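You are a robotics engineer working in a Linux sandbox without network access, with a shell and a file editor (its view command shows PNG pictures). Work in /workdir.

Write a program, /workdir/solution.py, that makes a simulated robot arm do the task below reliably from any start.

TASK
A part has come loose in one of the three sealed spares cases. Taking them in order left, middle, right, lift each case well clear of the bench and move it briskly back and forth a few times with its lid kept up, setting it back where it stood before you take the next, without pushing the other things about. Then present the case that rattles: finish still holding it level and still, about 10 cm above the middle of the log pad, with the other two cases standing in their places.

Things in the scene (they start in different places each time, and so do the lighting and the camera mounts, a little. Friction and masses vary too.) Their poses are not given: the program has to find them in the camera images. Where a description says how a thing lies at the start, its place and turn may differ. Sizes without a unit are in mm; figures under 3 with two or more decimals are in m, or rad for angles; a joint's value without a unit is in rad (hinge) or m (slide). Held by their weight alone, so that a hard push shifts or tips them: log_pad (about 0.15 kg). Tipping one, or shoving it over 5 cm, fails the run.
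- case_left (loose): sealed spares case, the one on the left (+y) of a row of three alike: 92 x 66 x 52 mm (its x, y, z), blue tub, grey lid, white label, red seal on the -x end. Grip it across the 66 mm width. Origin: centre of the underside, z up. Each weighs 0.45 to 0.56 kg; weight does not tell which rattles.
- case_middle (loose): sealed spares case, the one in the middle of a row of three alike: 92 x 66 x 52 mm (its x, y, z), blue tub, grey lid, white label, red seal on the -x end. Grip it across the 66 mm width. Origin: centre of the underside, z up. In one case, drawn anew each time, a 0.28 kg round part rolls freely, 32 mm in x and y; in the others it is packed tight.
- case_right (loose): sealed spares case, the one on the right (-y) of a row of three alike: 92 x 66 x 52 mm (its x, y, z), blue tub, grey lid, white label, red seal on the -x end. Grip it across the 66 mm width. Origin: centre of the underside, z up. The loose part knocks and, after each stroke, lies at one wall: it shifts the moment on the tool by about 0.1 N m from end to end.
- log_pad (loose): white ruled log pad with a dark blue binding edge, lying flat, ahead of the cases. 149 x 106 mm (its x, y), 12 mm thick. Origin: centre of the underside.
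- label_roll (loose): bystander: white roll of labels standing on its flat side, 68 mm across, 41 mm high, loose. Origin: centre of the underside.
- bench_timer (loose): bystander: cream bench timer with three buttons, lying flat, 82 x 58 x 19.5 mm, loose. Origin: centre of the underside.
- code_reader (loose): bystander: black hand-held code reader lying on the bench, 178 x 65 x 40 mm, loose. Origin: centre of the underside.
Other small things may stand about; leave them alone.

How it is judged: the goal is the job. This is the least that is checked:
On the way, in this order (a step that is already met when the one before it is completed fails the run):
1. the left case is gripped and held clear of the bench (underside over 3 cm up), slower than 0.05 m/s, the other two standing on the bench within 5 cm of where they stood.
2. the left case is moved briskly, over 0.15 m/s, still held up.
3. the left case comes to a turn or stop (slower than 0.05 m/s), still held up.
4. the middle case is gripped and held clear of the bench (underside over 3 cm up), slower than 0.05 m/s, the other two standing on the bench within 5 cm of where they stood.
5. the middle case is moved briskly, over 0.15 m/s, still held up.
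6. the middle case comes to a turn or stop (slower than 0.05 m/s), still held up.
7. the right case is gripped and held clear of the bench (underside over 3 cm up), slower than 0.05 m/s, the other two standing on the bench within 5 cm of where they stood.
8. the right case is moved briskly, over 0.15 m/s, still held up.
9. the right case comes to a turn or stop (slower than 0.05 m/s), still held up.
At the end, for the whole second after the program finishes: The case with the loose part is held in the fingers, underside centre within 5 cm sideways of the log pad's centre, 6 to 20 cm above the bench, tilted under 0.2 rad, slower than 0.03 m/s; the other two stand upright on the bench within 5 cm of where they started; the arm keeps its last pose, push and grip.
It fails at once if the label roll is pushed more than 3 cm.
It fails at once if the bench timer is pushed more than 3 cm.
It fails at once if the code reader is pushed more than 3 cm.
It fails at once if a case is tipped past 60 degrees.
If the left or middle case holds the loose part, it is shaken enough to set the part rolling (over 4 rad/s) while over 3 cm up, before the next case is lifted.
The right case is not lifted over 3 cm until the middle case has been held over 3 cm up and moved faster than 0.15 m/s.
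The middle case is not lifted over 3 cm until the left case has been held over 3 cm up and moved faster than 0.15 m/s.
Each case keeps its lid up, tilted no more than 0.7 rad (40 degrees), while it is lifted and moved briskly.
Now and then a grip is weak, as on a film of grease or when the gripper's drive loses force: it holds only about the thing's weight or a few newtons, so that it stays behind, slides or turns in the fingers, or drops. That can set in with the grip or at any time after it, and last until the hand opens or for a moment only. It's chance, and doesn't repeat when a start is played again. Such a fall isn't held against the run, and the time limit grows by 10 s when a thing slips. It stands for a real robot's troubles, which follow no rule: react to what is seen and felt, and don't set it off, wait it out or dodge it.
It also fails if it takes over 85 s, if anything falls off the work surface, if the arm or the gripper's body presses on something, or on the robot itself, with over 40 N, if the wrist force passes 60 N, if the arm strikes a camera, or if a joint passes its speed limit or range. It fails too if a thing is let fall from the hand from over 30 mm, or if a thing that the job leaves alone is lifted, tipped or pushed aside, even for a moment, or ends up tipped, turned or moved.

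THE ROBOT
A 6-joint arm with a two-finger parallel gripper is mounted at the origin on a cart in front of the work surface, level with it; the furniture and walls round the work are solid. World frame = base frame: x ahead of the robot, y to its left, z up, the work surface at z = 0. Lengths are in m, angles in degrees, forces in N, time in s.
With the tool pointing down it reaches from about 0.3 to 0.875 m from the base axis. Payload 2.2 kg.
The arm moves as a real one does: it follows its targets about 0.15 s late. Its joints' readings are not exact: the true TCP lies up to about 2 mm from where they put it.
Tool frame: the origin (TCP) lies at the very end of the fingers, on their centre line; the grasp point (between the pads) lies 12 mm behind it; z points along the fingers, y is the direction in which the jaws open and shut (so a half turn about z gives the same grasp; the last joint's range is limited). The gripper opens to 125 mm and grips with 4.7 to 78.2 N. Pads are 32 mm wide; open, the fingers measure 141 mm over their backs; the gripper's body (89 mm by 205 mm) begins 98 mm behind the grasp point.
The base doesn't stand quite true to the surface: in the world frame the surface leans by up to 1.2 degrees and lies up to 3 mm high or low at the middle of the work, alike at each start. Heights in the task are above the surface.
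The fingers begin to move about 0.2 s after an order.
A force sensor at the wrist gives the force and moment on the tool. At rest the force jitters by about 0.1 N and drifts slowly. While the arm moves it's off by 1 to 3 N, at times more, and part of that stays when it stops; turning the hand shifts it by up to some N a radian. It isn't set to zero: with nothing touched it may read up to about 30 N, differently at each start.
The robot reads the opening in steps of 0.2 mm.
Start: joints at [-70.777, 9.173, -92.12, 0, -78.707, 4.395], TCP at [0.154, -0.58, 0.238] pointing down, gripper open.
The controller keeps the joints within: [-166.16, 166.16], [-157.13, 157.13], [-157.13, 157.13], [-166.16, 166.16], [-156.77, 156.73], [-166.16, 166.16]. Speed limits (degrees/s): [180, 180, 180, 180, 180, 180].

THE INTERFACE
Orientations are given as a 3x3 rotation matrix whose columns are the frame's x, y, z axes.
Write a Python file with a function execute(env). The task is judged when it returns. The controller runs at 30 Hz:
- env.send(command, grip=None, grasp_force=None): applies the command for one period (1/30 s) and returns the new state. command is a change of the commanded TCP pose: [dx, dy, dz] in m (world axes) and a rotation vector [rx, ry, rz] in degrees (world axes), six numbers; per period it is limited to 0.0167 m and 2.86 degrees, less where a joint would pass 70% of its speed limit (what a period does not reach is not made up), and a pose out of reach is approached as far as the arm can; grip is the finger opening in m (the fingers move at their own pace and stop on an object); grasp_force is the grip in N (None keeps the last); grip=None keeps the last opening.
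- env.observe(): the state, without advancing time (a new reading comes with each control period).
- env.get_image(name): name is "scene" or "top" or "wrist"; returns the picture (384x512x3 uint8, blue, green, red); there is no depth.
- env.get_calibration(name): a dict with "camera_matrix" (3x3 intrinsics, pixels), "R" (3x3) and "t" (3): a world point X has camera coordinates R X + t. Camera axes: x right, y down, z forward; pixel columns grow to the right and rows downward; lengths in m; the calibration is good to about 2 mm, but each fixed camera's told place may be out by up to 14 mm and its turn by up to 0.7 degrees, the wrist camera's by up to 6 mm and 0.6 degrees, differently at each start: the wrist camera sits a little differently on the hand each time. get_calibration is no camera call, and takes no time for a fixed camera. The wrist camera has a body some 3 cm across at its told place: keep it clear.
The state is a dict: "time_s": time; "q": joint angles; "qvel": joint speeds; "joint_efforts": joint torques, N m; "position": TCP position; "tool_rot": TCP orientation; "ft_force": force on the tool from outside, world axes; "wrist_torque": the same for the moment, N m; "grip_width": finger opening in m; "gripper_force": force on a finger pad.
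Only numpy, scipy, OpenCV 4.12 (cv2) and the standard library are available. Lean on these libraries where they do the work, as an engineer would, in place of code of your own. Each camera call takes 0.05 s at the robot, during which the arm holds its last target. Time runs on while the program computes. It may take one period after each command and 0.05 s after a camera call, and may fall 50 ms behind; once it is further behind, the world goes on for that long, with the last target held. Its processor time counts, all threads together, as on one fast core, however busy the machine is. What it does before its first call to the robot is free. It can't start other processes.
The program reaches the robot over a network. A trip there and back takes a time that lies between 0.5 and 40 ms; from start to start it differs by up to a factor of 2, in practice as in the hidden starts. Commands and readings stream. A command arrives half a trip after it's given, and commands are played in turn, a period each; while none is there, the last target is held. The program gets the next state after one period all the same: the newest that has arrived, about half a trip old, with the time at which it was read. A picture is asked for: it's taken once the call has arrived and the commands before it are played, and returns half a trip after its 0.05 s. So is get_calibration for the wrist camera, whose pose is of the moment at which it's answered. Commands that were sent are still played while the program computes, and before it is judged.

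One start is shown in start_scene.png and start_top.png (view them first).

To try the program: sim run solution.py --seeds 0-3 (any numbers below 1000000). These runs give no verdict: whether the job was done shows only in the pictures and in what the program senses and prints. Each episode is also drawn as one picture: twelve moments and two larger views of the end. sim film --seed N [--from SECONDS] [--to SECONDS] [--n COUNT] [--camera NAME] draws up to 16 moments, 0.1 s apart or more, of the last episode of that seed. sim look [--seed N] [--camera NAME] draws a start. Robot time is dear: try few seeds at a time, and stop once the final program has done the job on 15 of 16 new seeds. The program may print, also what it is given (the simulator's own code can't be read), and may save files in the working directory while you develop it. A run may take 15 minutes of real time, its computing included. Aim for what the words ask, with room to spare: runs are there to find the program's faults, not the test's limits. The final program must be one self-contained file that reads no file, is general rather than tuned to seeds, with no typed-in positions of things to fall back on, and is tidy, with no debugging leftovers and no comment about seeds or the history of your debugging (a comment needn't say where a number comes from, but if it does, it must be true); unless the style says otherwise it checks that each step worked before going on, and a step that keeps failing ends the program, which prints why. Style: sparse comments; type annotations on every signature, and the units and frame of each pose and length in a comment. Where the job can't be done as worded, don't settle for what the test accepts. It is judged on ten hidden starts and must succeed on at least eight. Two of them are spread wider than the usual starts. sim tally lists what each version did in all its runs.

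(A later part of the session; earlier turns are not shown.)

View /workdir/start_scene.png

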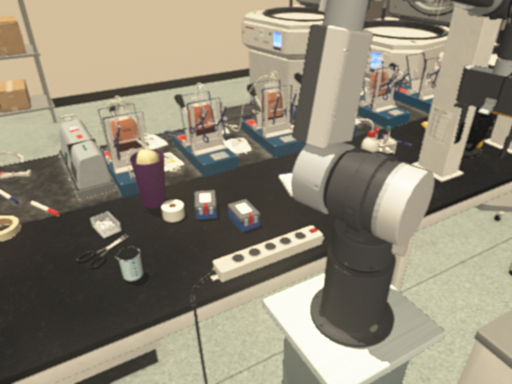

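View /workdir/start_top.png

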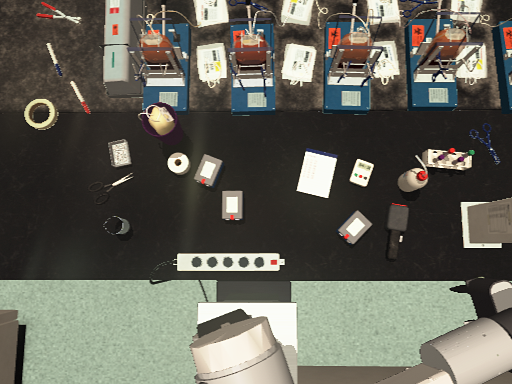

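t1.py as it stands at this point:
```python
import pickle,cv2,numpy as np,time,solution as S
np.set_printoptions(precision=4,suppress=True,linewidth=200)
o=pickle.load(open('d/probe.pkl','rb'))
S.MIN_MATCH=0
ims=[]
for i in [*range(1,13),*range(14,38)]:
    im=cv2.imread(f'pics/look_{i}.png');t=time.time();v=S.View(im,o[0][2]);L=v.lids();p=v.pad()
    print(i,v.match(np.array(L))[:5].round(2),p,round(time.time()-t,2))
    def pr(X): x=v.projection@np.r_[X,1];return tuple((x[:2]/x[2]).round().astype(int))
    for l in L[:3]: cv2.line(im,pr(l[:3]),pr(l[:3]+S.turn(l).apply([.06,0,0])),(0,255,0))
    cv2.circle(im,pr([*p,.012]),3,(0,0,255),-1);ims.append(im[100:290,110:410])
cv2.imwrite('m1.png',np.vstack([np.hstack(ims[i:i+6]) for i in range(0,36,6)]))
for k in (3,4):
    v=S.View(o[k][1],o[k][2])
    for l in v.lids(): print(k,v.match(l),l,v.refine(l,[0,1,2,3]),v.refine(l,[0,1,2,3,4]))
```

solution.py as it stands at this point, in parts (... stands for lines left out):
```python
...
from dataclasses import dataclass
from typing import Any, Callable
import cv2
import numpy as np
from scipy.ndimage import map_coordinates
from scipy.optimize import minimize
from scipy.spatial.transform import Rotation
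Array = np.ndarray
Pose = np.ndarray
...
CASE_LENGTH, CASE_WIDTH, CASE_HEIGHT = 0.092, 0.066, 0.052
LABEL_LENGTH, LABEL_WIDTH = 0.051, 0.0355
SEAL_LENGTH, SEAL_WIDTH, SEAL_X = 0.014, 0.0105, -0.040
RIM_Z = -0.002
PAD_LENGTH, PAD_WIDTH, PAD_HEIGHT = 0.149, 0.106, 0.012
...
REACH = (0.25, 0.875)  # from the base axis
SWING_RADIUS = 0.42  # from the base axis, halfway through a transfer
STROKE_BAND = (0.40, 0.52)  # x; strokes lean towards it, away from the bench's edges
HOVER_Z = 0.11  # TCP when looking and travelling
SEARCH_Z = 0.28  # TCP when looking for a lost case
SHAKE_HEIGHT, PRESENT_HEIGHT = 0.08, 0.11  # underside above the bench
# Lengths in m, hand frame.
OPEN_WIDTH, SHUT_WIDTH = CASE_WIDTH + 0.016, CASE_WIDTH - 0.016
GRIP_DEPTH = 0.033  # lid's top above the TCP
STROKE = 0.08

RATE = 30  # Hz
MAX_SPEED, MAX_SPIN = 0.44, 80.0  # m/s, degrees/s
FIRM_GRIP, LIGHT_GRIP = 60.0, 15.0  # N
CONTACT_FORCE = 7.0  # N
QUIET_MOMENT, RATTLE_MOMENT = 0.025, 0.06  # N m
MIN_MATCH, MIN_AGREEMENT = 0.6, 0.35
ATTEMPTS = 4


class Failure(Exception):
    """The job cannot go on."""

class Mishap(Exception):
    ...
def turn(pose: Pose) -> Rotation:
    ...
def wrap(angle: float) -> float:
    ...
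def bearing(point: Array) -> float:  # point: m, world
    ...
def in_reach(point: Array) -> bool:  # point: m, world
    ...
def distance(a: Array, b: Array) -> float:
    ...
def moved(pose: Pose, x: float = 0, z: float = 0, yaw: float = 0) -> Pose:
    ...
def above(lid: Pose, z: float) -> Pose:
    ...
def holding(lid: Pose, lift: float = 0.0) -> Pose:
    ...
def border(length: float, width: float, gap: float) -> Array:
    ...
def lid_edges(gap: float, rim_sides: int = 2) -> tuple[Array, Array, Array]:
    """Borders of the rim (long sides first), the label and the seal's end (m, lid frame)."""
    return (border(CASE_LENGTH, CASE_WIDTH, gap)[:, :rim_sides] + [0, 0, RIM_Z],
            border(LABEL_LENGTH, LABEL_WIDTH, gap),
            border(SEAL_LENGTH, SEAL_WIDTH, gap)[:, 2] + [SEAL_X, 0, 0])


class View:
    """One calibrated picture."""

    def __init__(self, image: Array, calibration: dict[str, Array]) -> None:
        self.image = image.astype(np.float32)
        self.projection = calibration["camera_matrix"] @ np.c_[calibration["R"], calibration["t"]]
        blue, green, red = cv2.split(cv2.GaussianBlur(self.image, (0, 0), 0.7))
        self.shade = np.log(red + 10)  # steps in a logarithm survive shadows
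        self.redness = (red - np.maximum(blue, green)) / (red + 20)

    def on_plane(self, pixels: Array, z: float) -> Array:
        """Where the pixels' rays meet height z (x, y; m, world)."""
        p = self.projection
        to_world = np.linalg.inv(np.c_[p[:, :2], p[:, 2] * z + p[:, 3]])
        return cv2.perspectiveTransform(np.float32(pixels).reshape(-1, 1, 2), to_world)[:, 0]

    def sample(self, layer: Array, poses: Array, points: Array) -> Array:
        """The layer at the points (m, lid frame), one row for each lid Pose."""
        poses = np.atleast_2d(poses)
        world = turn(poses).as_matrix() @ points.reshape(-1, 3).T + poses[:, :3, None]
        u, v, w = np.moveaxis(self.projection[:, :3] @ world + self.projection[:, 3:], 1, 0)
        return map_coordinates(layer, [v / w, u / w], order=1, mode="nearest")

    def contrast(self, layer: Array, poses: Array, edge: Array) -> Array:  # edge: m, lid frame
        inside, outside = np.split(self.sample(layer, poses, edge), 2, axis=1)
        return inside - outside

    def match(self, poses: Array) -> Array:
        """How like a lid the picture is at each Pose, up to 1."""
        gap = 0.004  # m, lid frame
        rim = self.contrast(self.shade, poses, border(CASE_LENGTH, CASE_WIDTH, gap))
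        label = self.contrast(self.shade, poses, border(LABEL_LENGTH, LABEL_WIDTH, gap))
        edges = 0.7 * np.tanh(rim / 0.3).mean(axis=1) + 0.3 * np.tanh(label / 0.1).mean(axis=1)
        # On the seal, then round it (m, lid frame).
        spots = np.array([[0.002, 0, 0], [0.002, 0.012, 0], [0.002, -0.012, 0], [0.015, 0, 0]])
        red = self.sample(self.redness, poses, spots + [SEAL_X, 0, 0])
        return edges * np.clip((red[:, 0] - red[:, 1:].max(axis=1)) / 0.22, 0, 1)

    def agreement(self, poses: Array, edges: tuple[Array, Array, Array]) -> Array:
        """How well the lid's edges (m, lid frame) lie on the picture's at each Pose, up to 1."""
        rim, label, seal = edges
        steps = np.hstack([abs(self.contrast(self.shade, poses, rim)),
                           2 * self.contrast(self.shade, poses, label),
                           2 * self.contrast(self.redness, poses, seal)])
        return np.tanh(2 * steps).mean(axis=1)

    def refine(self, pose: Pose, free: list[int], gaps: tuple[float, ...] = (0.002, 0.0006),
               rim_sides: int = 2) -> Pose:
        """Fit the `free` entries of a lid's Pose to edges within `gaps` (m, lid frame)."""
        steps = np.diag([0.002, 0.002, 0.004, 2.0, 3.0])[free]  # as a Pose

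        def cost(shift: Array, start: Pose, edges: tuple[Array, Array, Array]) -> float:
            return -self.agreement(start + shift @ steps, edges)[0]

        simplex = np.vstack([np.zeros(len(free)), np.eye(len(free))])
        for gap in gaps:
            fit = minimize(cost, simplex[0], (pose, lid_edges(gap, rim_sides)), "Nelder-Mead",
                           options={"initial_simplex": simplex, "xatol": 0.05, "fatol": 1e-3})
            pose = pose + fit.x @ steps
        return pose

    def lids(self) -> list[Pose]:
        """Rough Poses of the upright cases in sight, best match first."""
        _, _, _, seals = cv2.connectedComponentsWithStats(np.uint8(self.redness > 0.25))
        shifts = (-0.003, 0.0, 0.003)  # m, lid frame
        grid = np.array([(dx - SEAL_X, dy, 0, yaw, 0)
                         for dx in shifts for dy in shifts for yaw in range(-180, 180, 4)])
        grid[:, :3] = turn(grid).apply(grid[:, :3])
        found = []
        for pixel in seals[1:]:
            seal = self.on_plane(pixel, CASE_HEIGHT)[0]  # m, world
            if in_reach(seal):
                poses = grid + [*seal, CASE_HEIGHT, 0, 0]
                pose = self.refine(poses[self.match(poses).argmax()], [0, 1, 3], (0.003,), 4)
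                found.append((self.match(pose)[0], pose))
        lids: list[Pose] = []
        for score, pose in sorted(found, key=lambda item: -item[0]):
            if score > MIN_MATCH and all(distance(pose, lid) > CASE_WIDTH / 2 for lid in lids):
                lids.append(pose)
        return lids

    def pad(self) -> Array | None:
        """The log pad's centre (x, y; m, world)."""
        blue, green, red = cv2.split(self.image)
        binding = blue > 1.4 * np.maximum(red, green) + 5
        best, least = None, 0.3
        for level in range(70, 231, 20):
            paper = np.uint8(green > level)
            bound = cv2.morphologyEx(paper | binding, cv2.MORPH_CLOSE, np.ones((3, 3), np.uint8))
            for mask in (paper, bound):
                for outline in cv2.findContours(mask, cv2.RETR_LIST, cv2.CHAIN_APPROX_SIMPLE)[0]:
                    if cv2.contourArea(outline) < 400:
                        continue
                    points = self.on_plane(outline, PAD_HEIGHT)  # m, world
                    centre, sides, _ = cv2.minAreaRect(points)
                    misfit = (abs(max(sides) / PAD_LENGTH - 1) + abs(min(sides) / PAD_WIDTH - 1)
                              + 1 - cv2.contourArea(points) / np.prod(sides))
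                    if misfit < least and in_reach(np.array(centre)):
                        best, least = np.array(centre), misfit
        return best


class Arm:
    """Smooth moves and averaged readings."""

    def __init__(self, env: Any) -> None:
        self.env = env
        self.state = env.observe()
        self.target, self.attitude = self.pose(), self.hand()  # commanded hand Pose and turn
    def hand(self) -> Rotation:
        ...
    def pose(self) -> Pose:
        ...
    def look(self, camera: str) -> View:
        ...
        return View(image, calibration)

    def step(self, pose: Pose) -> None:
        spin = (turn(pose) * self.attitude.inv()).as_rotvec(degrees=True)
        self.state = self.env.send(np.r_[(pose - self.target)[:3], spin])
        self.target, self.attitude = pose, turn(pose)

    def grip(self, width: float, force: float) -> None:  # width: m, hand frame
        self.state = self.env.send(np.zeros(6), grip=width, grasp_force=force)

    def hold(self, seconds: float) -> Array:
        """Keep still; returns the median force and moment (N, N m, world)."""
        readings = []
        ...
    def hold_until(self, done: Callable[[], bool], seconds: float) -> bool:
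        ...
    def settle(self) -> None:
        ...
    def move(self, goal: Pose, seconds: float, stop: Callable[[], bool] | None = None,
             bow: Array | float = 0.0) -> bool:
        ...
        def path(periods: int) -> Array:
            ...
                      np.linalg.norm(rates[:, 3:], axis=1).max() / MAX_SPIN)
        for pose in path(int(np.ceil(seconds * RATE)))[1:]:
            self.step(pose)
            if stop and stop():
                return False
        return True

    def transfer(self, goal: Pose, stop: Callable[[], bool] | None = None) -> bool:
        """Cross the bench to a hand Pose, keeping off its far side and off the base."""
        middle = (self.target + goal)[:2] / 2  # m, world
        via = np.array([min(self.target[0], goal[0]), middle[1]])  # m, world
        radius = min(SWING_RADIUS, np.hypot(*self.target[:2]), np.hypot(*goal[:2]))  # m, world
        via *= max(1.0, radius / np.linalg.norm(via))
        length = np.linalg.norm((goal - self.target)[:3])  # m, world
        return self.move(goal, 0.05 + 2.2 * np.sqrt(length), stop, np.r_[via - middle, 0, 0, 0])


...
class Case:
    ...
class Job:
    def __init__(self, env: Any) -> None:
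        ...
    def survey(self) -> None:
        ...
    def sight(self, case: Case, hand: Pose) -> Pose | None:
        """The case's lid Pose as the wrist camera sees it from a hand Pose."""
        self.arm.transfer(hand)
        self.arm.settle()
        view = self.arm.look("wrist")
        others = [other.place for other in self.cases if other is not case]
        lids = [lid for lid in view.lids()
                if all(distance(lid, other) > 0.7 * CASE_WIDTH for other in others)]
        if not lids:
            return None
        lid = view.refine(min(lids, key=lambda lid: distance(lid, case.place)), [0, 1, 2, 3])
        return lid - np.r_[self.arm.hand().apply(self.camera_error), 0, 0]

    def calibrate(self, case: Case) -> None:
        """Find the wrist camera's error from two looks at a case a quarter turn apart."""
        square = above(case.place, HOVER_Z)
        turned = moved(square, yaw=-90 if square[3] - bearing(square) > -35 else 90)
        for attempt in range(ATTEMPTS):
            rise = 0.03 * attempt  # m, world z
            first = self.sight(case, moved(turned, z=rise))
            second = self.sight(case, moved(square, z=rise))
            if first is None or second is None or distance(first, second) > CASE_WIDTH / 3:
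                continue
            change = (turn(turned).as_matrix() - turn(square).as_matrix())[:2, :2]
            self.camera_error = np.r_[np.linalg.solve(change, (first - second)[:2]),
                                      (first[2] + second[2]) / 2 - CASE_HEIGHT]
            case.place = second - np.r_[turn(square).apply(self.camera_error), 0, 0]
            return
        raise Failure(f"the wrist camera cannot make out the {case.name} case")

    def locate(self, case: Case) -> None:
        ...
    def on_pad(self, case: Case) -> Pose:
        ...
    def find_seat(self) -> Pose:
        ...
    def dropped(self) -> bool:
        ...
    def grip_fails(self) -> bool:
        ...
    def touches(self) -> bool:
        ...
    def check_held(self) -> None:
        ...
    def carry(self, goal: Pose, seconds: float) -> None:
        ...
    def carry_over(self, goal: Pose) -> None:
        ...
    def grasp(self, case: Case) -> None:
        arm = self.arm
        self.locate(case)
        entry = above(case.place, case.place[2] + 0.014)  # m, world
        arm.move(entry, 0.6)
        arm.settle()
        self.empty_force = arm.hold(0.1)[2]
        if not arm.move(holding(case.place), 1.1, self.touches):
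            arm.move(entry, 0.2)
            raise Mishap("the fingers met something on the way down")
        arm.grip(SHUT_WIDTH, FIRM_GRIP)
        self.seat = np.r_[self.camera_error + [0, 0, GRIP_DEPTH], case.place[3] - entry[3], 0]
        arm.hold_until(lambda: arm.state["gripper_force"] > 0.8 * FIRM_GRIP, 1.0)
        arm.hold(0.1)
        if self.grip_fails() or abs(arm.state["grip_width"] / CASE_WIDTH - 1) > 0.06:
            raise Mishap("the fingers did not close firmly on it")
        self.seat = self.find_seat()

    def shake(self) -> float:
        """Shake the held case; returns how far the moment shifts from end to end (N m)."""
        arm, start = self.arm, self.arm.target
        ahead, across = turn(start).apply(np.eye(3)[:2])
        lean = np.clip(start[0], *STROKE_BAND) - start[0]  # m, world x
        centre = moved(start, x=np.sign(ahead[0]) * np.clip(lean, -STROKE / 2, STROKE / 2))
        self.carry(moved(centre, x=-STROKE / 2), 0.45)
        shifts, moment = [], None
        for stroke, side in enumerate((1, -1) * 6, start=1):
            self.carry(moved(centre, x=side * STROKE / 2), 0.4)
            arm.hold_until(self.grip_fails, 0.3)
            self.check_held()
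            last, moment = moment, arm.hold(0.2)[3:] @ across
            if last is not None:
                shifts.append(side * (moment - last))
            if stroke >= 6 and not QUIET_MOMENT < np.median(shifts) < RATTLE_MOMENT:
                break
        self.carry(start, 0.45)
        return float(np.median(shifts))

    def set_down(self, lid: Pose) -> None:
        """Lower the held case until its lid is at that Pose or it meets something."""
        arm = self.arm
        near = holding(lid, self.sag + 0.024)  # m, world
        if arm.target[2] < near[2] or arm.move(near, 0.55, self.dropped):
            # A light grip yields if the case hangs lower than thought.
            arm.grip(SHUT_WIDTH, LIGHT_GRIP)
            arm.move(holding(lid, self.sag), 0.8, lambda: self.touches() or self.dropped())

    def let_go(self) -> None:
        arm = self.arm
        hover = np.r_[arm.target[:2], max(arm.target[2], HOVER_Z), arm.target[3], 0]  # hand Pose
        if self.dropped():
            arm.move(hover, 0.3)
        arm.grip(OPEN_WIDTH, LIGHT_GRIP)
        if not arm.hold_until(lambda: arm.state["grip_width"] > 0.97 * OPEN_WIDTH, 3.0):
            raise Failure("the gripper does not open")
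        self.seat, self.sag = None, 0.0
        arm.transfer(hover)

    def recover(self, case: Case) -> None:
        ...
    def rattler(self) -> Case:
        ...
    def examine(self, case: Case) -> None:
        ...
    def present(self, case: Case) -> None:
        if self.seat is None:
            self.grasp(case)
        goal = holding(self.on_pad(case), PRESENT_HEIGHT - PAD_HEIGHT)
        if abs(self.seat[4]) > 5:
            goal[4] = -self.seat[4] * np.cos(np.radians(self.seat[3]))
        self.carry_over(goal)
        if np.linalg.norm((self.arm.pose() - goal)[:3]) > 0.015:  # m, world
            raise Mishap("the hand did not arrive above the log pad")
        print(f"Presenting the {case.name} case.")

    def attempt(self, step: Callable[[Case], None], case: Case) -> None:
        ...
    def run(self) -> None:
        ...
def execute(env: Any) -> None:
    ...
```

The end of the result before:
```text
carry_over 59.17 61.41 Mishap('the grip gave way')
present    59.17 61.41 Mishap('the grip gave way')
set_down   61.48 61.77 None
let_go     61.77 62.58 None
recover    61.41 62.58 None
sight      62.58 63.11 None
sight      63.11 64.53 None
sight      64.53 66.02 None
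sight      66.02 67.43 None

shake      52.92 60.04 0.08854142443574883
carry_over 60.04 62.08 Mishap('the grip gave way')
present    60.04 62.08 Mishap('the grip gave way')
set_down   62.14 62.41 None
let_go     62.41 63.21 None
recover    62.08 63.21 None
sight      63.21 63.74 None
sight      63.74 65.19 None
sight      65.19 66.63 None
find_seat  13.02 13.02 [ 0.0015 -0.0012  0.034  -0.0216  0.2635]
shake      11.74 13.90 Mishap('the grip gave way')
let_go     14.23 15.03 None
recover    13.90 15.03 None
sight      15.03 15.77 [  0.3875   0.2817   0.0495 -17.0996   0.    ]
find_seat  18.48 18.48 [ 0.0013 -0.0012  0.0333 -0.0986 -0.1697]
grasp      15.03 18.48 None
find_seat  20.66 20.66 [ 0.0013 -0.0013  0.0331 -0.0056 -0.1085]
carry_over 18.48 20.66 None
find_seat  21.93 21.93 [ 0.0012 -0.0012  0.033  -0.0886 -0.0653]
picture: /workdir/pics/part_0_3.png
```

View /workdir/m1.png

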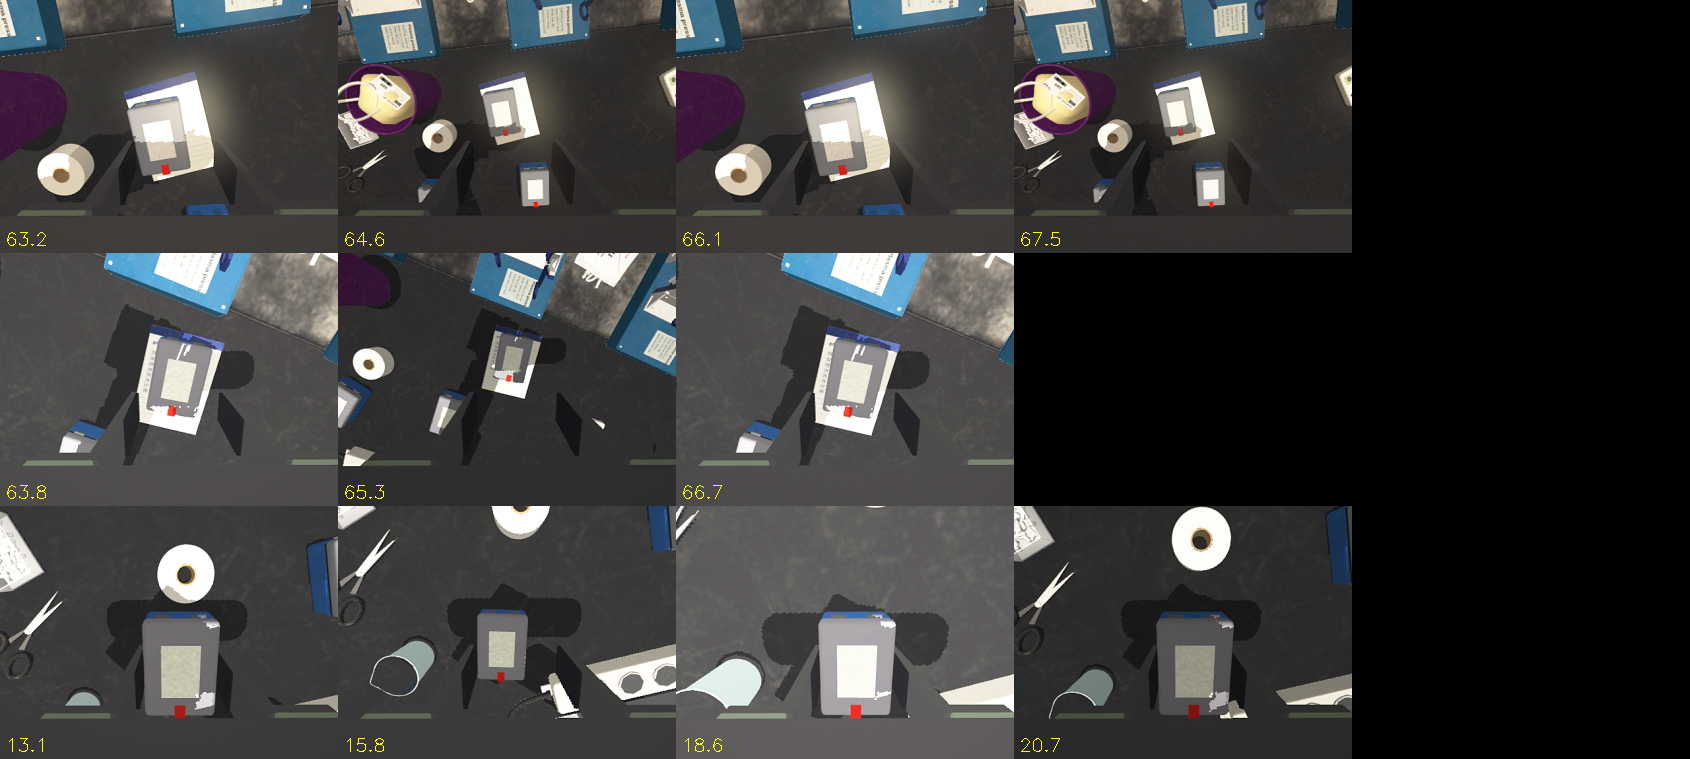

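```bash
cd /workdir; python3 - <<'E'
s=open('solution.py').read()
s=s.replace('''        edges = 0.7 * np.tanh(rim / 0.3).mean(axis=1) + 0.3 * np.tanh(label / 0.1).mean(axis=1)
''','''        rim, label = np.tanh(rim / 0.3), np.tanh(label / 0.1).mean(axis=1)
        # Glare hides the label; a pale background hides or inverts the rim.
        edges = np.maximum(0.7 * rim.mean(axis=1) + 0.3 * label,
                           0.25 * abs(rim).mean(axis=1) + 0.75 * label)
''')
open('solution.py','w').write(s)
E
python3 t1.py | cut -c1-30 | head -36 | paste - - -
cat > t4.py <<'E'
import pickle,sys,numpy as np,solution as S
np.set_printoptions(precision=3,suppress=True,linewidth=200);S.MIN_MATCH=0.3
for f in sys.argv[1:]:
    log,im,ev=pickle.load(open(f,'rb'));print(f)
    for n,i,c,s in im[1:]:
        if s['grip_width']>.075:
            v=S.View(i,c);L=v.lids();print(' ',v.match(np.array(L)).round(2),v.refine(min(L,key=lambda l:S.distance(l,s['position'])),[0,1,2,3])[:4] if s['time_s']>62 else '',end='')
    print()
E
python3 t4.py d/r*.pkl; python3 show.py d/r401553.pkl 1 38 43 >/dev/null
```

View /workdir/p1.png

```text
1 [0.99 0.99 0.98 0.57 0.37] [	2 [1.   1.   1.   0.59 0.38] [	3 [1.   0.99 0.97 0.54 0.39] [
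4 [0.95 0.92 0.92 0.57 0.36] [	5 [0.99 0.97 0.96 0.56 0.41] [	6 [0.95 0.9  0.89 0.54 0.42] [
7 [0.98 0.98 0.97 0.57 0.55] [	8 [1.   0.99 0.99 0.59 0.43] [	9 [0.88 0.84 0.82 0.61 0.51] [
10 [0.93 0.92 0.89 0.77 0.59] 	11 [0.99 0.99 0.98 0.68 0.58] 	12 [1.   1.   1.   0.54 0.28] 
14 [1.   1.   1.   0.59 0.4 ] 	15 [1.   0.99 0.98 0.58 0.47] 	16 [1.   1.   1.   0.56 0.39] 
17 [0.93 0.88 0.87 0.58 0.43] 	18 [0.99 0.98 0.98 0.62 0.43] 	19 [1.   0.99 0.99 0.6  0.47] 
20 [0.99 0.99 0.99 0.6  0.36] 	21 [1.   0.99 0.99 0.58 0.41] 	22 [1.   0.99 0.99 0.59 0.4 ] 
23 [1.   1.   0.99 0.55 0.4 ] 	24 [0.98 0.98 0.94 0.68 0.57] 	25 [1.   1.   1.   0.52 0.46] 
26 [0.92 0.91 0.89 0.59 0.31] 	27 [1.   1.   1.   0.53 0.37] 	28 [1.   0.99 0.99 0.57 0.4 ] 
29 [1.   0.99 0.99 0.61 0.39] 	30 [0.99 0.99 0.99 0.57 0.41] 	31 [1.   1.   0.99 0.57 0.4 ] 
32 [1.   1.   1.   0.6  0.39] 	33 [0.97 0.95 0.93 0.58 0.38] 	34 [0.99 0.97 0.97 0.53 0.41] 
35 [1.   1.   1.   0.62 0.59] 	36 [0.99 0.98 0.98 0.6  0.42] 	37 [0.99 0.99 0.99 0.54 0.43] 
d/r131427.pkl
  [1.]   [1.]   [0.98]   [0.99]   [0.97]   [1.   0.98]   [0.99 0.94]   [0.98 0.96 0.46]   [0.93] [ 0.681 -0.072  0.067 10.044]  [0.7] [ 0.68  -0.072  0.066 10.038]  [0.93] [ 0.681 -0.072  0.066 10.094]  [0.75] [ 0.68  -0.072  0.065  9.96 ]  [0.91] [ 0.681 -0.072  0.066 10.051]  [0.71] [ 0.68  -0.072  0.063  9.899]  [0.93] [ 0.681 -0.072  0.066 10.133]  [0.74 0.33] [ 0.681 -0.072  0.066  9.879]
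d/r269833.pkl
  [1.]   [1.   0.75]   [1.   0.75]   [1.   0.82 0.61]   [0.88 0.39] 
d/r30972.pkl
  [0.98]   [0.9]   [1.]   [0.94]   [1.]   [1.   0.98 0.74]   [0.99 0.99 0.32]   [1.   0.99]   [0.92] [0.644 0.091 0.064 3.804]  [1.   0.97] [0.644 0.09  0.064 3.963]  [0.94] [0.644 0.09  0.064 3.973]  [1.   0.97] [0.645 0.09  0.065 4.161]  [0.94] [0.644 0.09  0.064 3.982]  [1.   0.97] [0.644 0.09  0.064 3.917]  [0.94] [0.644 0.09  0.064 4.018]  [1.   0.97] [0.645 0.09  0.064 4.066]
d/r401553.pkl
  [1.]   [0.97]   [1.]   [1.]   [1.]   [0.98 0.94]   [1.   0.39]   [0.9  0.47 0.41]   [0.91 0.47]   [1.] 
d/r419117.pkl
  [1.]   [1.]   [1.]   [1.]   [1.]   [0.99]   [1.   0.35 0.31]   [0.99 0.55 0.35]   [1.] 
d/r449628.pkl
  [0.99]   [0.99]   [0.97]   [0.97]   [1.  0.7]   [1.   0.58]   [1. 1.]   [0.98 0.97 0.42]   [0.99 0.73 0.6 ] 
d/r575576.pkl
  [0.98]   [0.98]   [0.98]   [0.99]   [1.   0.75]   [1.]   [0.95 0.81]   [0.98 0.87]   [0.98] 
d/r627687.pkl
  [0.99 0.96]   [0.99 0.45]   [0.99]   [0.99]   [1.   0.99]   [1.   0.99]   [0.99] 
d/r894236.pkl
  [1.   0.97]   [0.92]   [0.97]   [0.94]   [0.99 0.94]   [0.99 0.98]   [0.99 0.47 0.43]   [0.99 0.53 0.49]   [0.97]   [0.97] 
d/r995334.pkl
  [0.99]   [0.99]   [0.98]   [0.99]   [0.98]   [0.99]   [0.99 0.9 ]   [0.99 0.98]
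```

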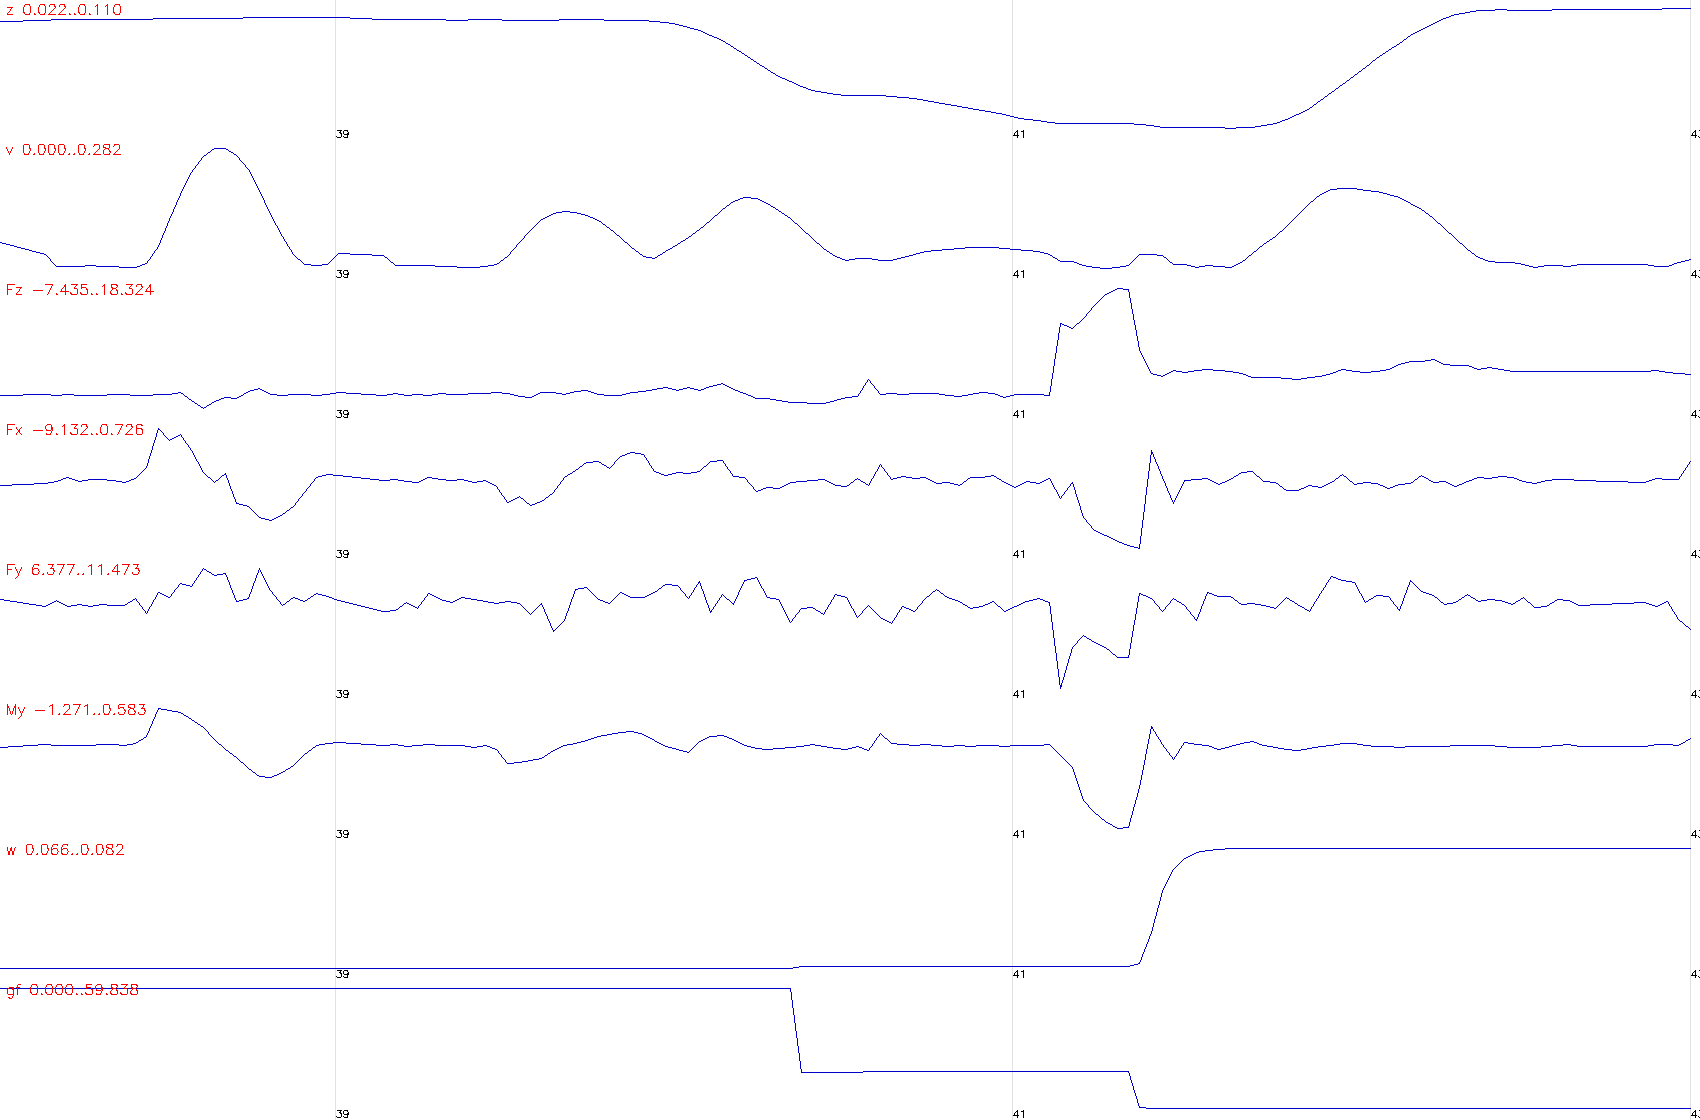

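```bash
cd /workdir; python3 - <<'E'
s=open('solution.py').read()
def rep(a,b):
    global s
    assert s.count(a)==1,a
    s=s.replace(a,b)
rep('''        # Glare hides the label; a pale background hides or inverts the rim.
        edges = np.maximum(0.7 * rim.mean(axis=1) + 0.3 * label,
                           0.25 * abs(rim).mean(axis=1) + 0.75 * label)
''','''        # Glare hides the label; a pale ground hides or inverts the rim.
        if pale_ground:
            edges = 0.25 * abs(rim).mean(axis=1) + 0.75 * label
        else:
            edges = 0.7 * rim.mean(axis=1) + 0.3 * label
''')
rep("def match(self, poses: Array)","def match(self, poses: Array, pale_ground: bool = False)")
rep("def lids(self)","def lids(self, pale_ground: bool = False)")
rep('''                pose = self.refine(poses[self.match(poses).argmax()], [0, 1, 3], (0.003,), 4)
                found.append((self.match(pose)[0], pose))
''','''                pose = poses[self.match(poses, pale_ground).argmax()]
                pose = self.refine(pose, [0, 1, 3], gaps=(0.003,), rim_sides=4)
                found.append((self.match(pose, pale_ground)[0], pose))
        least = MIN_PALE_MATCH if pale_ground else MIN_MATCH
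''')
rep("if score > MIN_MATCH and","if score > least and")
rep("MIN_MATCH, MIN_AGREEMENT = 0.6, 0.35","MIN_MATCH, MIN_PALE_MATCH, MIN_AGREEMENT = 0.6, 0.68, 0.35")
rep('''        lids = [lid for lid in view.lids()
                if all(distance(lid, other) > 0.7 * CASE_WIDTH for other in others)]
        if not lids:
            return None
        lid = view.refine(min(lids, key=lambda lid: distance(lid, case.place)), [0, 1, 2, 3])
        return lid - np.r_[self.arm.hand().apply(self.camera_error), 0, 0]
''','''        for pale_ground in (False, True):
            lids = [lid for lid in view.lids(pale_ground)
                    if all(distance(lid, other) > 0.7 * CASE_WIDTH for other in others)]
            if lids:
                nearest = min(lids, key=lambda lid: distance(lid, case.place))
                error = self.arm.hand().apply(self.camera_error)  # m, world
                return view.refine(nearest, [0, 1, 2, 3]) - np.r_[error, 0, 0]
        return None
''')
open('solution.py','w').write(s)
E
python3 t1.py | cut -c1-30 | head -36 | paste - - - -; cat solution.py wrap.py inj.py > dev_inject.py; sim run dev_inject.py --seeds 1,5
```

```text
1 [0.99 0.99 0.94 0.3  0.22] [	2 [1.   1.   1.   0.32 0.29] [	3 [1.   0.99 0.97 0.31 0.25] [	4 [0.95 0.92 0.92 0.32 0.24] [
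5 [0.99 0.97 0.96 0.35 0.24] [	6 [0.95 0.9  0.89 0.39 0.28] [	7 [0.98 0.98 0.97 0.31 0.31] [	8 [1.   0.99 0.99 0.3  0.25] [
9 [0.88 0.84 0.82 0.35 0.33] [	10 [0.93 0.92 0.89 0.31 0.29] 	11 [0.99 0.99 0.98 0.35 0.34] 	12 [1.   1.   1.   0.31 0.13] 
14 [1.   1.   1.   0.37 0.33] 	15 [1.   0.99 0.98 0.34 0.31] 	16 [1.   1.   0.99 0.31 0.25] 	17 [0.93 0.88 0.87 0.32 0.25] 
18 [0.99 0.98 0.98 0.36 0.33] 	19 [1.   0.99 0.99 0.31 0.3 ] 	20 [0.99 0.99 0.99 0.34 0.22] 	21 [0.99 0.99 0.99 0.35 0.33] 
22 [0.99 0.99 0.98 0.28 0.26] 	23 [1.   1.   0.99 0.29 0.29] 	24 [0.98 0.98 0.94 0.42 0.33] 	25 [1.   1.   1.   0.42 0.29] 
26 [0.92 0.91 0.89 0.32 0.3 ] 	27 [1.   1.   1.   0.28 0.25] 	28 [1.   0.99 0.99 0.31 0.24] 	29 [1.   0.99 0.99 0.33 0.28] 
30 [0.99 0.99 0.99 0.34 0.25] 	31 [1.   1.   0.99 0.39 0.34] 	32 [1.   1.   1.   0.3  0.28] 	33 [0.97 0.95 0.93 0.32 0.3 ] 
34 [0.99 0.97 0.97 0.3  0.24] 	35 [1.   1.   1.   0.28 0.26] 	36 [0.99 0.98 0.98 0.31 0.25] 	37 [0.99 0.99 0.99 0.28 0.21] 
seed 1: ran (74.81 s, 1.46 s of it while the program computed)
  peaks (forces smoothed over 0.04 s; joint_speed as a share of its limit): {'wrist_N': 31.42, 'joint_speed': 0.44}
  printed:
    inject 13.6167
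    Trouble with the left case: the grip gave way.
    The left case shifts the moment by -0.000 N m.
    The middle case shifts the moment by -0.001 N m.
    Trouble with the right case: the grip gave way.
    The right case shifts the moment by 0.081 N m.
    inject 66.55
    Trouble with the right case: the grip gave way.
    Presenting the right case.
    d/r30972.pkl
seed 5: ran (72.31 s, 1.77 s of it while the program computed)
  peaks (forces smoothed over 0.04 s; joint_speed as a share of its limit): {'wrist_N': 6.82, 'joint_speed': 0.44}
  printed:
    inject 13.625
    Trouble with the left case: the grip gave way.
    The left case shifts the moment by 0.014 N m.
    The middle case shifts the moment by 0.008 N m.
    The right case shifts the moment by 0.082 N m.
    inject 64.0167
    Trouble with the right case: the grip gave way.
    Presenting the right case.
    d/r313607.pkl
seed 1 drawn, picture: /workdir/pics/film_15_1.png
seed 5 drawn, picture: /workdir/pics/film_15_5.png
2 run
```

```bash
cd /workdir; python3 show.py d/r30972.pkl 1 48 75
```

View /workdir/p1.png

View /workdir/i1.png

```text
find_seat  50.70 50.70 [-0.0028  0.003   0.0296  0.1884 -0.0821]
grasp      46.47 50.70 None
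carry_over 50.70 50.82 Mishap('the grip gave way')
set_down   50.88 51.72 None
let_go     51.72 52.75 None
recover    50.82 52.75 None
sight      52.75 53.18 [ 0.4074 -0.137   0.0569 -6.3038  0.    ]
find_seat  55.98 55.98 [-0.0027  0.003   0.0287 -0.004   0.1911]
grasp      52.75 55.98 None
find_seat  57.62 57.62 [-0.0028  0.003   0.0287  0.0372  0.0561]
carry_over 55.98 57.62 None
find_seat  58.88 58.88 [-0.0027  0.003   0.0287  0.0864 -0.0111]
find_seat  59.86 59.86 [-0.0026  0.003   0.0289  0.1028 -0.1542]
find_seat  60.84 60.84 [-0.0028  0.003   0.0286  0.026  -0.088 ]
find_seat  61.83 61.83 [-0.0027  0.003   0.0288  0.1066  0.0053]
find_seat  62.82 62.82 [-0.0028  0.003   0.0285  0.0446  0.1342]
find_seat  63.80 63.80 [-0.0028  0.003   0.0287  0.0742  0.073 ]
shake      57.62 64.55 0.08104141297796275
carry_over 64.55 66.78 Mishap('the grip gave way')
present    64.55 66.78 Mishap('the grip gave way')
set_down   66.85 67.15 None
let_go     67.15 67.95 None
recover    66.78 67.95 None
sight      67.95 68.48 [  0.6499   0.0884   0.0677 -15.6502   0.    ]
find_seat  71.23 71.23 [-0.0034  0.003   0.0286  0.0472  0.0227]
grasp      67.95 71.23 None
find_seat  73.28 73.28 [-0.0027  0.003   0.0289  0.0841  0.4766]
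carry_over 71.23 73.28 None
present    67.95 73.28 None
```

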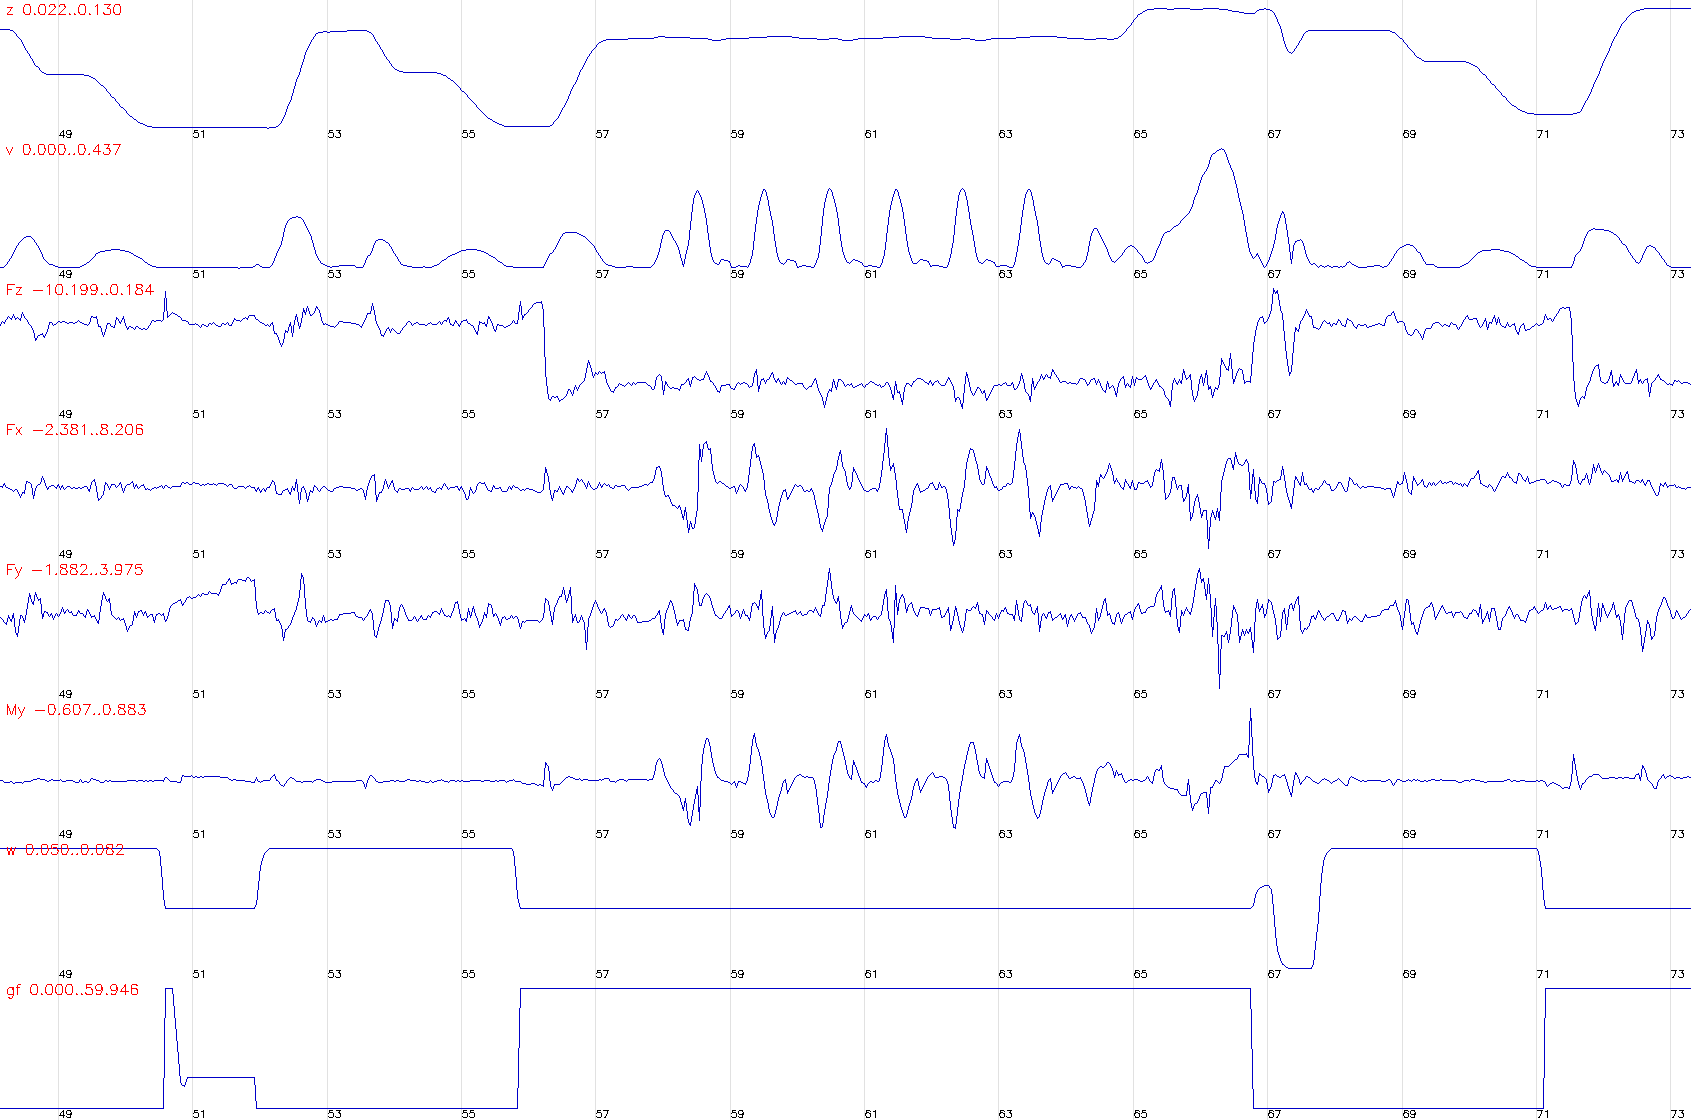

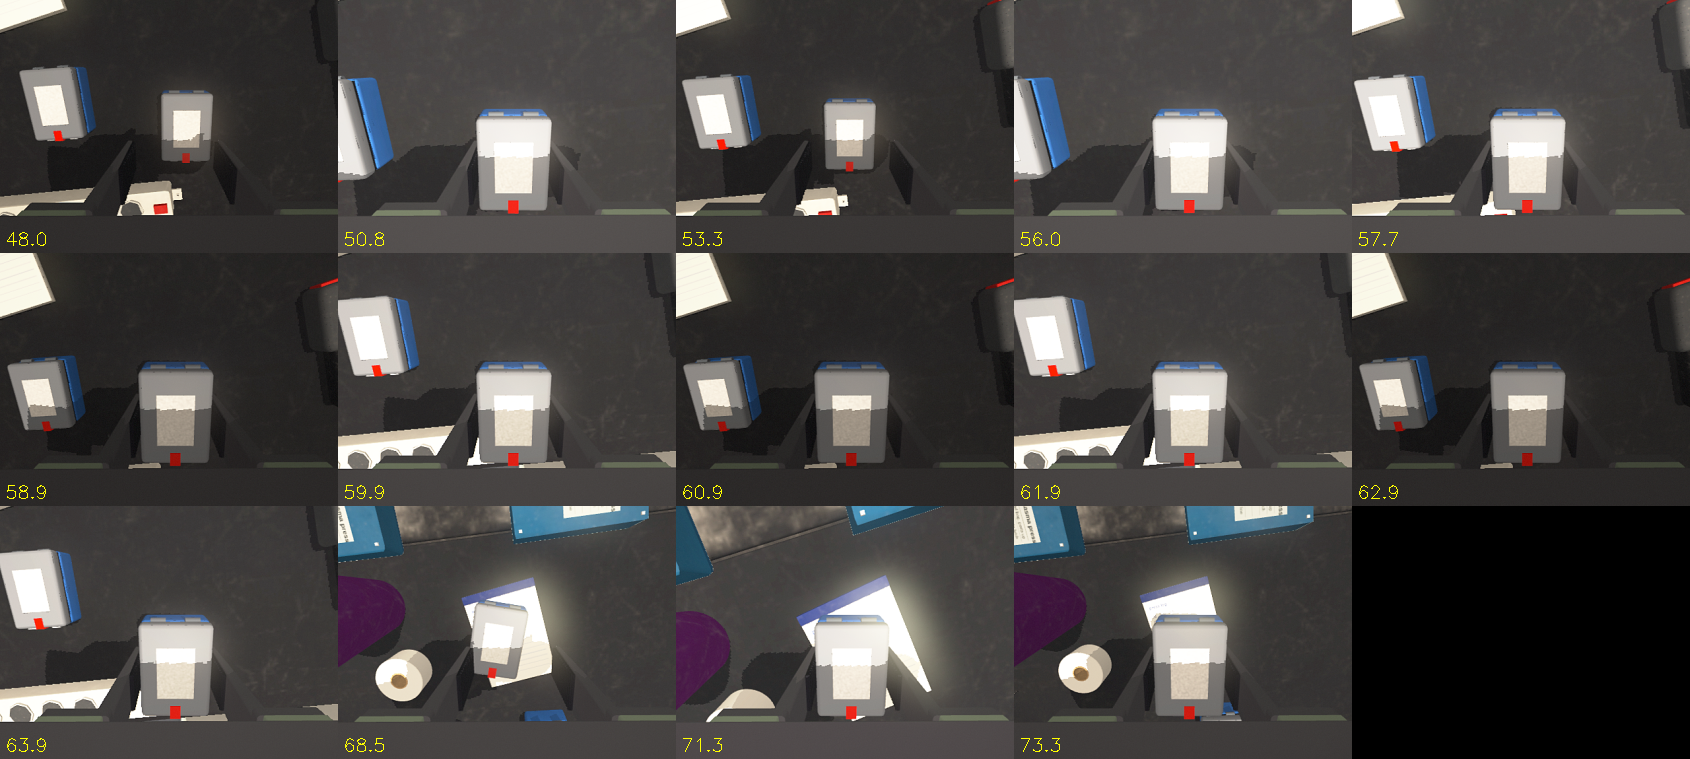

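```bash
cd /workdir; python3 - <<'E'
import pickle,numpy as np
np.set_printoptions(precision=4,suppress=True,linewidth=200)
log,im,ev=pickle.load(open('d/r30972.pkl','rb'))
F=np.array([s['ft_force'][2] for s in log]);k=F.argmax()
for e in ev:
    if abs(e[1]-log[k]['time_s'])<4: print(e)
for s in log[k-36:k+5]: print(round(s['time_s'],2),s['position'],(s['ft_force']-log[k-40]['ft_force']).round(1),round(s['gripper_force'],1),round(s['grip_width'],4))
E
```

```text
('find_seat', 25.8417, 25.8417, array([-0.0029,  0.0029,  0.0287,  0.1008,  0.4759]))
('find_seat', 26.825, 26.825, array([-0.0031,  0.0029,  0.0287, -0.0173,  0.0852]))
('set_down', 27.625, 28.8583, None)
('let_go', 28.8583, 29.925, None)
('sight', 29.925, 30.3583, array([ 0.4374,  0.2806,  0.0518, -8.1768,  0.    ]))
('sight', 30.3583, 32.0167, array([ 0.4573,  0.031 ,  0.054 , -2.5175,  0.    ]))
('grasp', 30.3583, 34.8, None)
27.79 [0.4366 0.2799 0.0969] [-1.   0.7  1.9] 59.9 0.0658
27.82 [0.4366 0.2797 0.096 ] [-2.3  0.4  2.4] 59.9 0.0658
27.86 [0.4367 0.2797 0.0943] [-2.4  0.2  1.3] 59.9 0.0658
27.89 [0.4375 0.2802 0.0921] [-2.1  0.6  1.4] 59.9 0.0658
27.93 [0.4385 0.281  0.0895] [-1.6  0.9  2.5] 59.9 0.0658
27.96 [0.4391 0.2815 0.086 ] [-0.7  1.3  3.1] 59.9 0.0658
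27.99 [0.4391 0.2815 0.0816] [-0.4  1.5  1.7] 59.9 0.0658
28.02 [0.4386 0.2812 0.0765] [-0.9  2.1  1.2] 59.9 0.0658
28.06 [0.4378 0.2805 0.0711] [-2.1  1.   0.2] 59.9 0.0658
28.09 [0.437  0.2799 0.0656] [-0.9  1.1  0.5] 59.9 0.0658
28.12 [0.4364 0.2795 0.0605] [-1.1  1.1  0.4] 59.9 0.0658
28.16 [0.436  0.2792 0.0558] [-1.9  1.7 -0.7] 59.9 0.0658
28.19 [0.4358 0.279  0.0518] [-2.   0.8 -1. ] 59.9 0.0658
28.23 [0.4357 0.279  0.0485] [-0.9  1.2 -0.3] 15.0 0.066
28.26 [0.4357 0.279  0.046 ] [-1.9  0.2 -1.1] 15.0 0.066
28.29 [0.4357 0.2791 0.0443] [-1.4  0.2 -0.9] 15.0 0.066
28.32 [0.4358 0.2792 0.0433] [-1.5  0.1 -0.5] 15.0 0.066
28.36 [0.4362 0.2795 0.0429] [-1.2  0.2 -0.2] 15.0 0.066
28.39 [0.4368 0.2799 0.0428] [-1.3  0.3  0.5] 15.0 0.066
28.43 [0.4373 0.2803 0.0427] [-1.4  0.3  0.8] 15.0 0.066
28.46 [0.4379 0.2807 0.0428] [-1.6  0.6  4.5] 9.9 0.066
28.49 [0.4384 0.2812 0.0421] [0.7 2.3 0.5] 15.0 0.066
28.52 [0.438  0.2809 0.0412] [-1.1  0.5  1.3] 15.0 0.066
28.56 [0.4377 0.2806 0.0401] [-1.5  0.1  0.9] 15.0 0.066
28.59 [0.4374 0.2804 0.0389] [-1.8  0.2  1.3] 15.0 0.066
28.62 [0.4374 0.2804 0.0375] [-1.6  0.4  0.1] 15.0 0.066
28.66 [0.4373 0.2803 0.036 ] [-1.4  0.7  0.7] 15.0 0.066
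28.69 [0.4372 0.2803 0.0345] [-1.5  0.5  0.5] 15.0 0.066
28.73 [0.4372 0.2803 0.033 ] [-2.1  0.9  0.9] 15.0 0.066
28.76 [0.4371 0.2801 0.0314] [-1.3  0.8  0.9] 15.0 0.066
28.79 [0.4371 0.28   0.0298] [-1.1  1.   1. ] 15.0 0.066
28.82 [0.437  0.2799 0.0282] [-1.4  1.1  0.3] 15.0 0.066
28.86 [0.437  0.28   0.0272] [-4.   2.7 15.4] 15.0 0.066
28.89 [0.4373 0.2801 0.0271] [-5.4  0.2 17.2] 15.0 0.066
28.93 [0.4373 0.2802 0.027 ] [-8.3  0.7 29.4] 15.0 0.066
28.96 [0.4374 0.2802 0.027 ] [-9.9 -0.8 36.2] 15.0 0.066
28.99 [0.4374 0.2802 0.0269] [-10.3  -1.1  36.9] 15.0 0.066
29.02 [0.4376 0.2802 0.0266] [-9.1 -1.5 36.3] 15.0 0.066
29.06 [0.4378 0.2801 0.0263] [-8.8 -1.7 35.5] 15.0 0.066
29.09 [0.4386 0.2807 0.0257] [-2.8 -1.2 11.3] 1.8 0.067
29.12 [0.4392 0.2816 0.0234] [0.2 3.1 3.9] 0.0 0.0719
```

```bash
cd /workdir; python3 - <<'E'
s=open('solution.py').read()
def rep(a,b):
    global s
    assert a in s,a
    s=s.replace(a,b)
a=s.index('        near = holding(lid');b=s.index('    def let_go')
s=s[:a]+'''
        def stop() -> bool:
            return self.touches() or self.dropped()

        rest = holding(lid, self.sag)  # hand Pose
        near = moved(rest, z=0.028)  # hand Pose
        if arm.target[2] < near[2] or arm.move(near, 0.55, stop):
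            arm.creep(rest, stop)
        if self.touches():
            arm.move(arm.pose(), 1 / RATE)

'''+s[b:]
rep('''    def transfer(''','''    def creep(self, goal: Pose, stop: Callable[[], bool]) -> None:
        """Go to a hand Pose slowly enough to stop softly on contact."""
        periods = int(np.linalg.norm((goal - self.target)[:3]) / CREEP_SPEED * RATE) + 1
        for pose in np.linspace(self.target, goal, periods + 1)[1:]:
            self.step(pose)
            if stop():
                return

    def transfer(''')
rep("FIRM_GRIP, LIGHT_GRIP = 60.0, 15.0  # N\nCONTACT_FORCE = 7.0  # N","CREEP_SPEED = 0.02  # m/s\nGRIP_FORCE, CONTACT_FORCE = 60.0, 7.0  # N")
rep(", LIGHT_GRIP)",")");rep(", FIRM_GRIP)",")");rep("FIRM_GRIP","GRIP_FORCE")
rep("width: float, force: float)","width: float)");rep("grasp_force=force","grasp_force=GRIP_FORCE")
rep("goal = holding(self.on_pad(case), PRESENT_HEIGHT - PAD_HEIGHT)","goal = holding(self.on_pad(case), PRESENT_HEIGHT - PAD_HEIGHT)  # hand Pose")
rep("square = above(case.place, HOVER_Z)","square = above(case.place, HOVER_Z)  # hand Pose")
rep("arm, start = self.arm, self.arm.target","arm, start = self.arm, self.arm.target  # start: hand Pose")
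rep("+ 0.014)  # m, world","+ 0.014)  # hand Pose")
rep("Smooth moves and averaged readings","Smooth moves and filtered readings")
open('solution.py','w').write(s)
E
cat solution.py wrap.py > dev.py; sim run dev.py --seeds 100-103
```

```text
seed 100: ran (64.54 s, 1.04 s of it while the program computed)
  peaks (forces smoothed over 0.04 s; joint_speed as a share of its limit): {'wrist_N': 7.13, 'joint_speed': 0.44}
  printed:
    The left case shifts the moment by 0.084 N m.
    The middle case shifts the moment by 0.005 N m.
    The right case shifts the moment by -0.000 N m.
    Presenting the left case.
    d/r976670.pkl
seed 101: ran (63.83 s, 0.77 s of it while the program computed)
  peaks (forces smoothed over 0.04 s; joint_speed as a share of its limit): {'wrist_N': 6.82, 'joint_speed': 0.44}
  printed:
    The left case shifts the moment by 0.006 N m.
    The middle case shifts the moment by 0.096 N m.
    The right case shifts the moment by -0.012 N m.
    Presenting the middle case.
    d/r394859.pkl
seed 102: ran (55.8 s, 0.8 s of it while the program computed)
  peaks (forces smoothed over 0.04 s; joint_speed as a share of its limit): {'wrist_N': 7.62, 'joint_speed': 0.49}
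  printed:
    The left case shifts the moment by -0.003 N m.
    The middle case shifts the moment by 0.006 N m.
    The right case shifts the moment by 0.110 N m.
    Presenting the right case.
    d/r673519.pkl
seed 103: ran (73.48 s, 1.07 s of it while the program computed)
  peaks (forces smoothed over 0.04 s; joint_speed as a share of its limit): {'wrist_N': 7.21, 'joint_speed': 0.44}
  printed:
    Trouble with the left case: the grip gave way.
    The left case shifts the moment by 0.013 N m.
    The middle case shifts the moment by 0.094 N m.
    The right case shifts the moment by 0.003 N m.
    Trouble with the middle case: the grip gave way.
    Presenting the middle case.
    d/r97577.pkl
seed 100 drawn, picture: /workdir/pics/film_19_100.png
seed 101 drawn, picture: /workdir/pics/film_19_101.png
seed 102 drawn, picture: /workdir/pics/film_19_102.png
seed 103 drawn, picture: /workdir/pics/film_19_103.png
4 run
```

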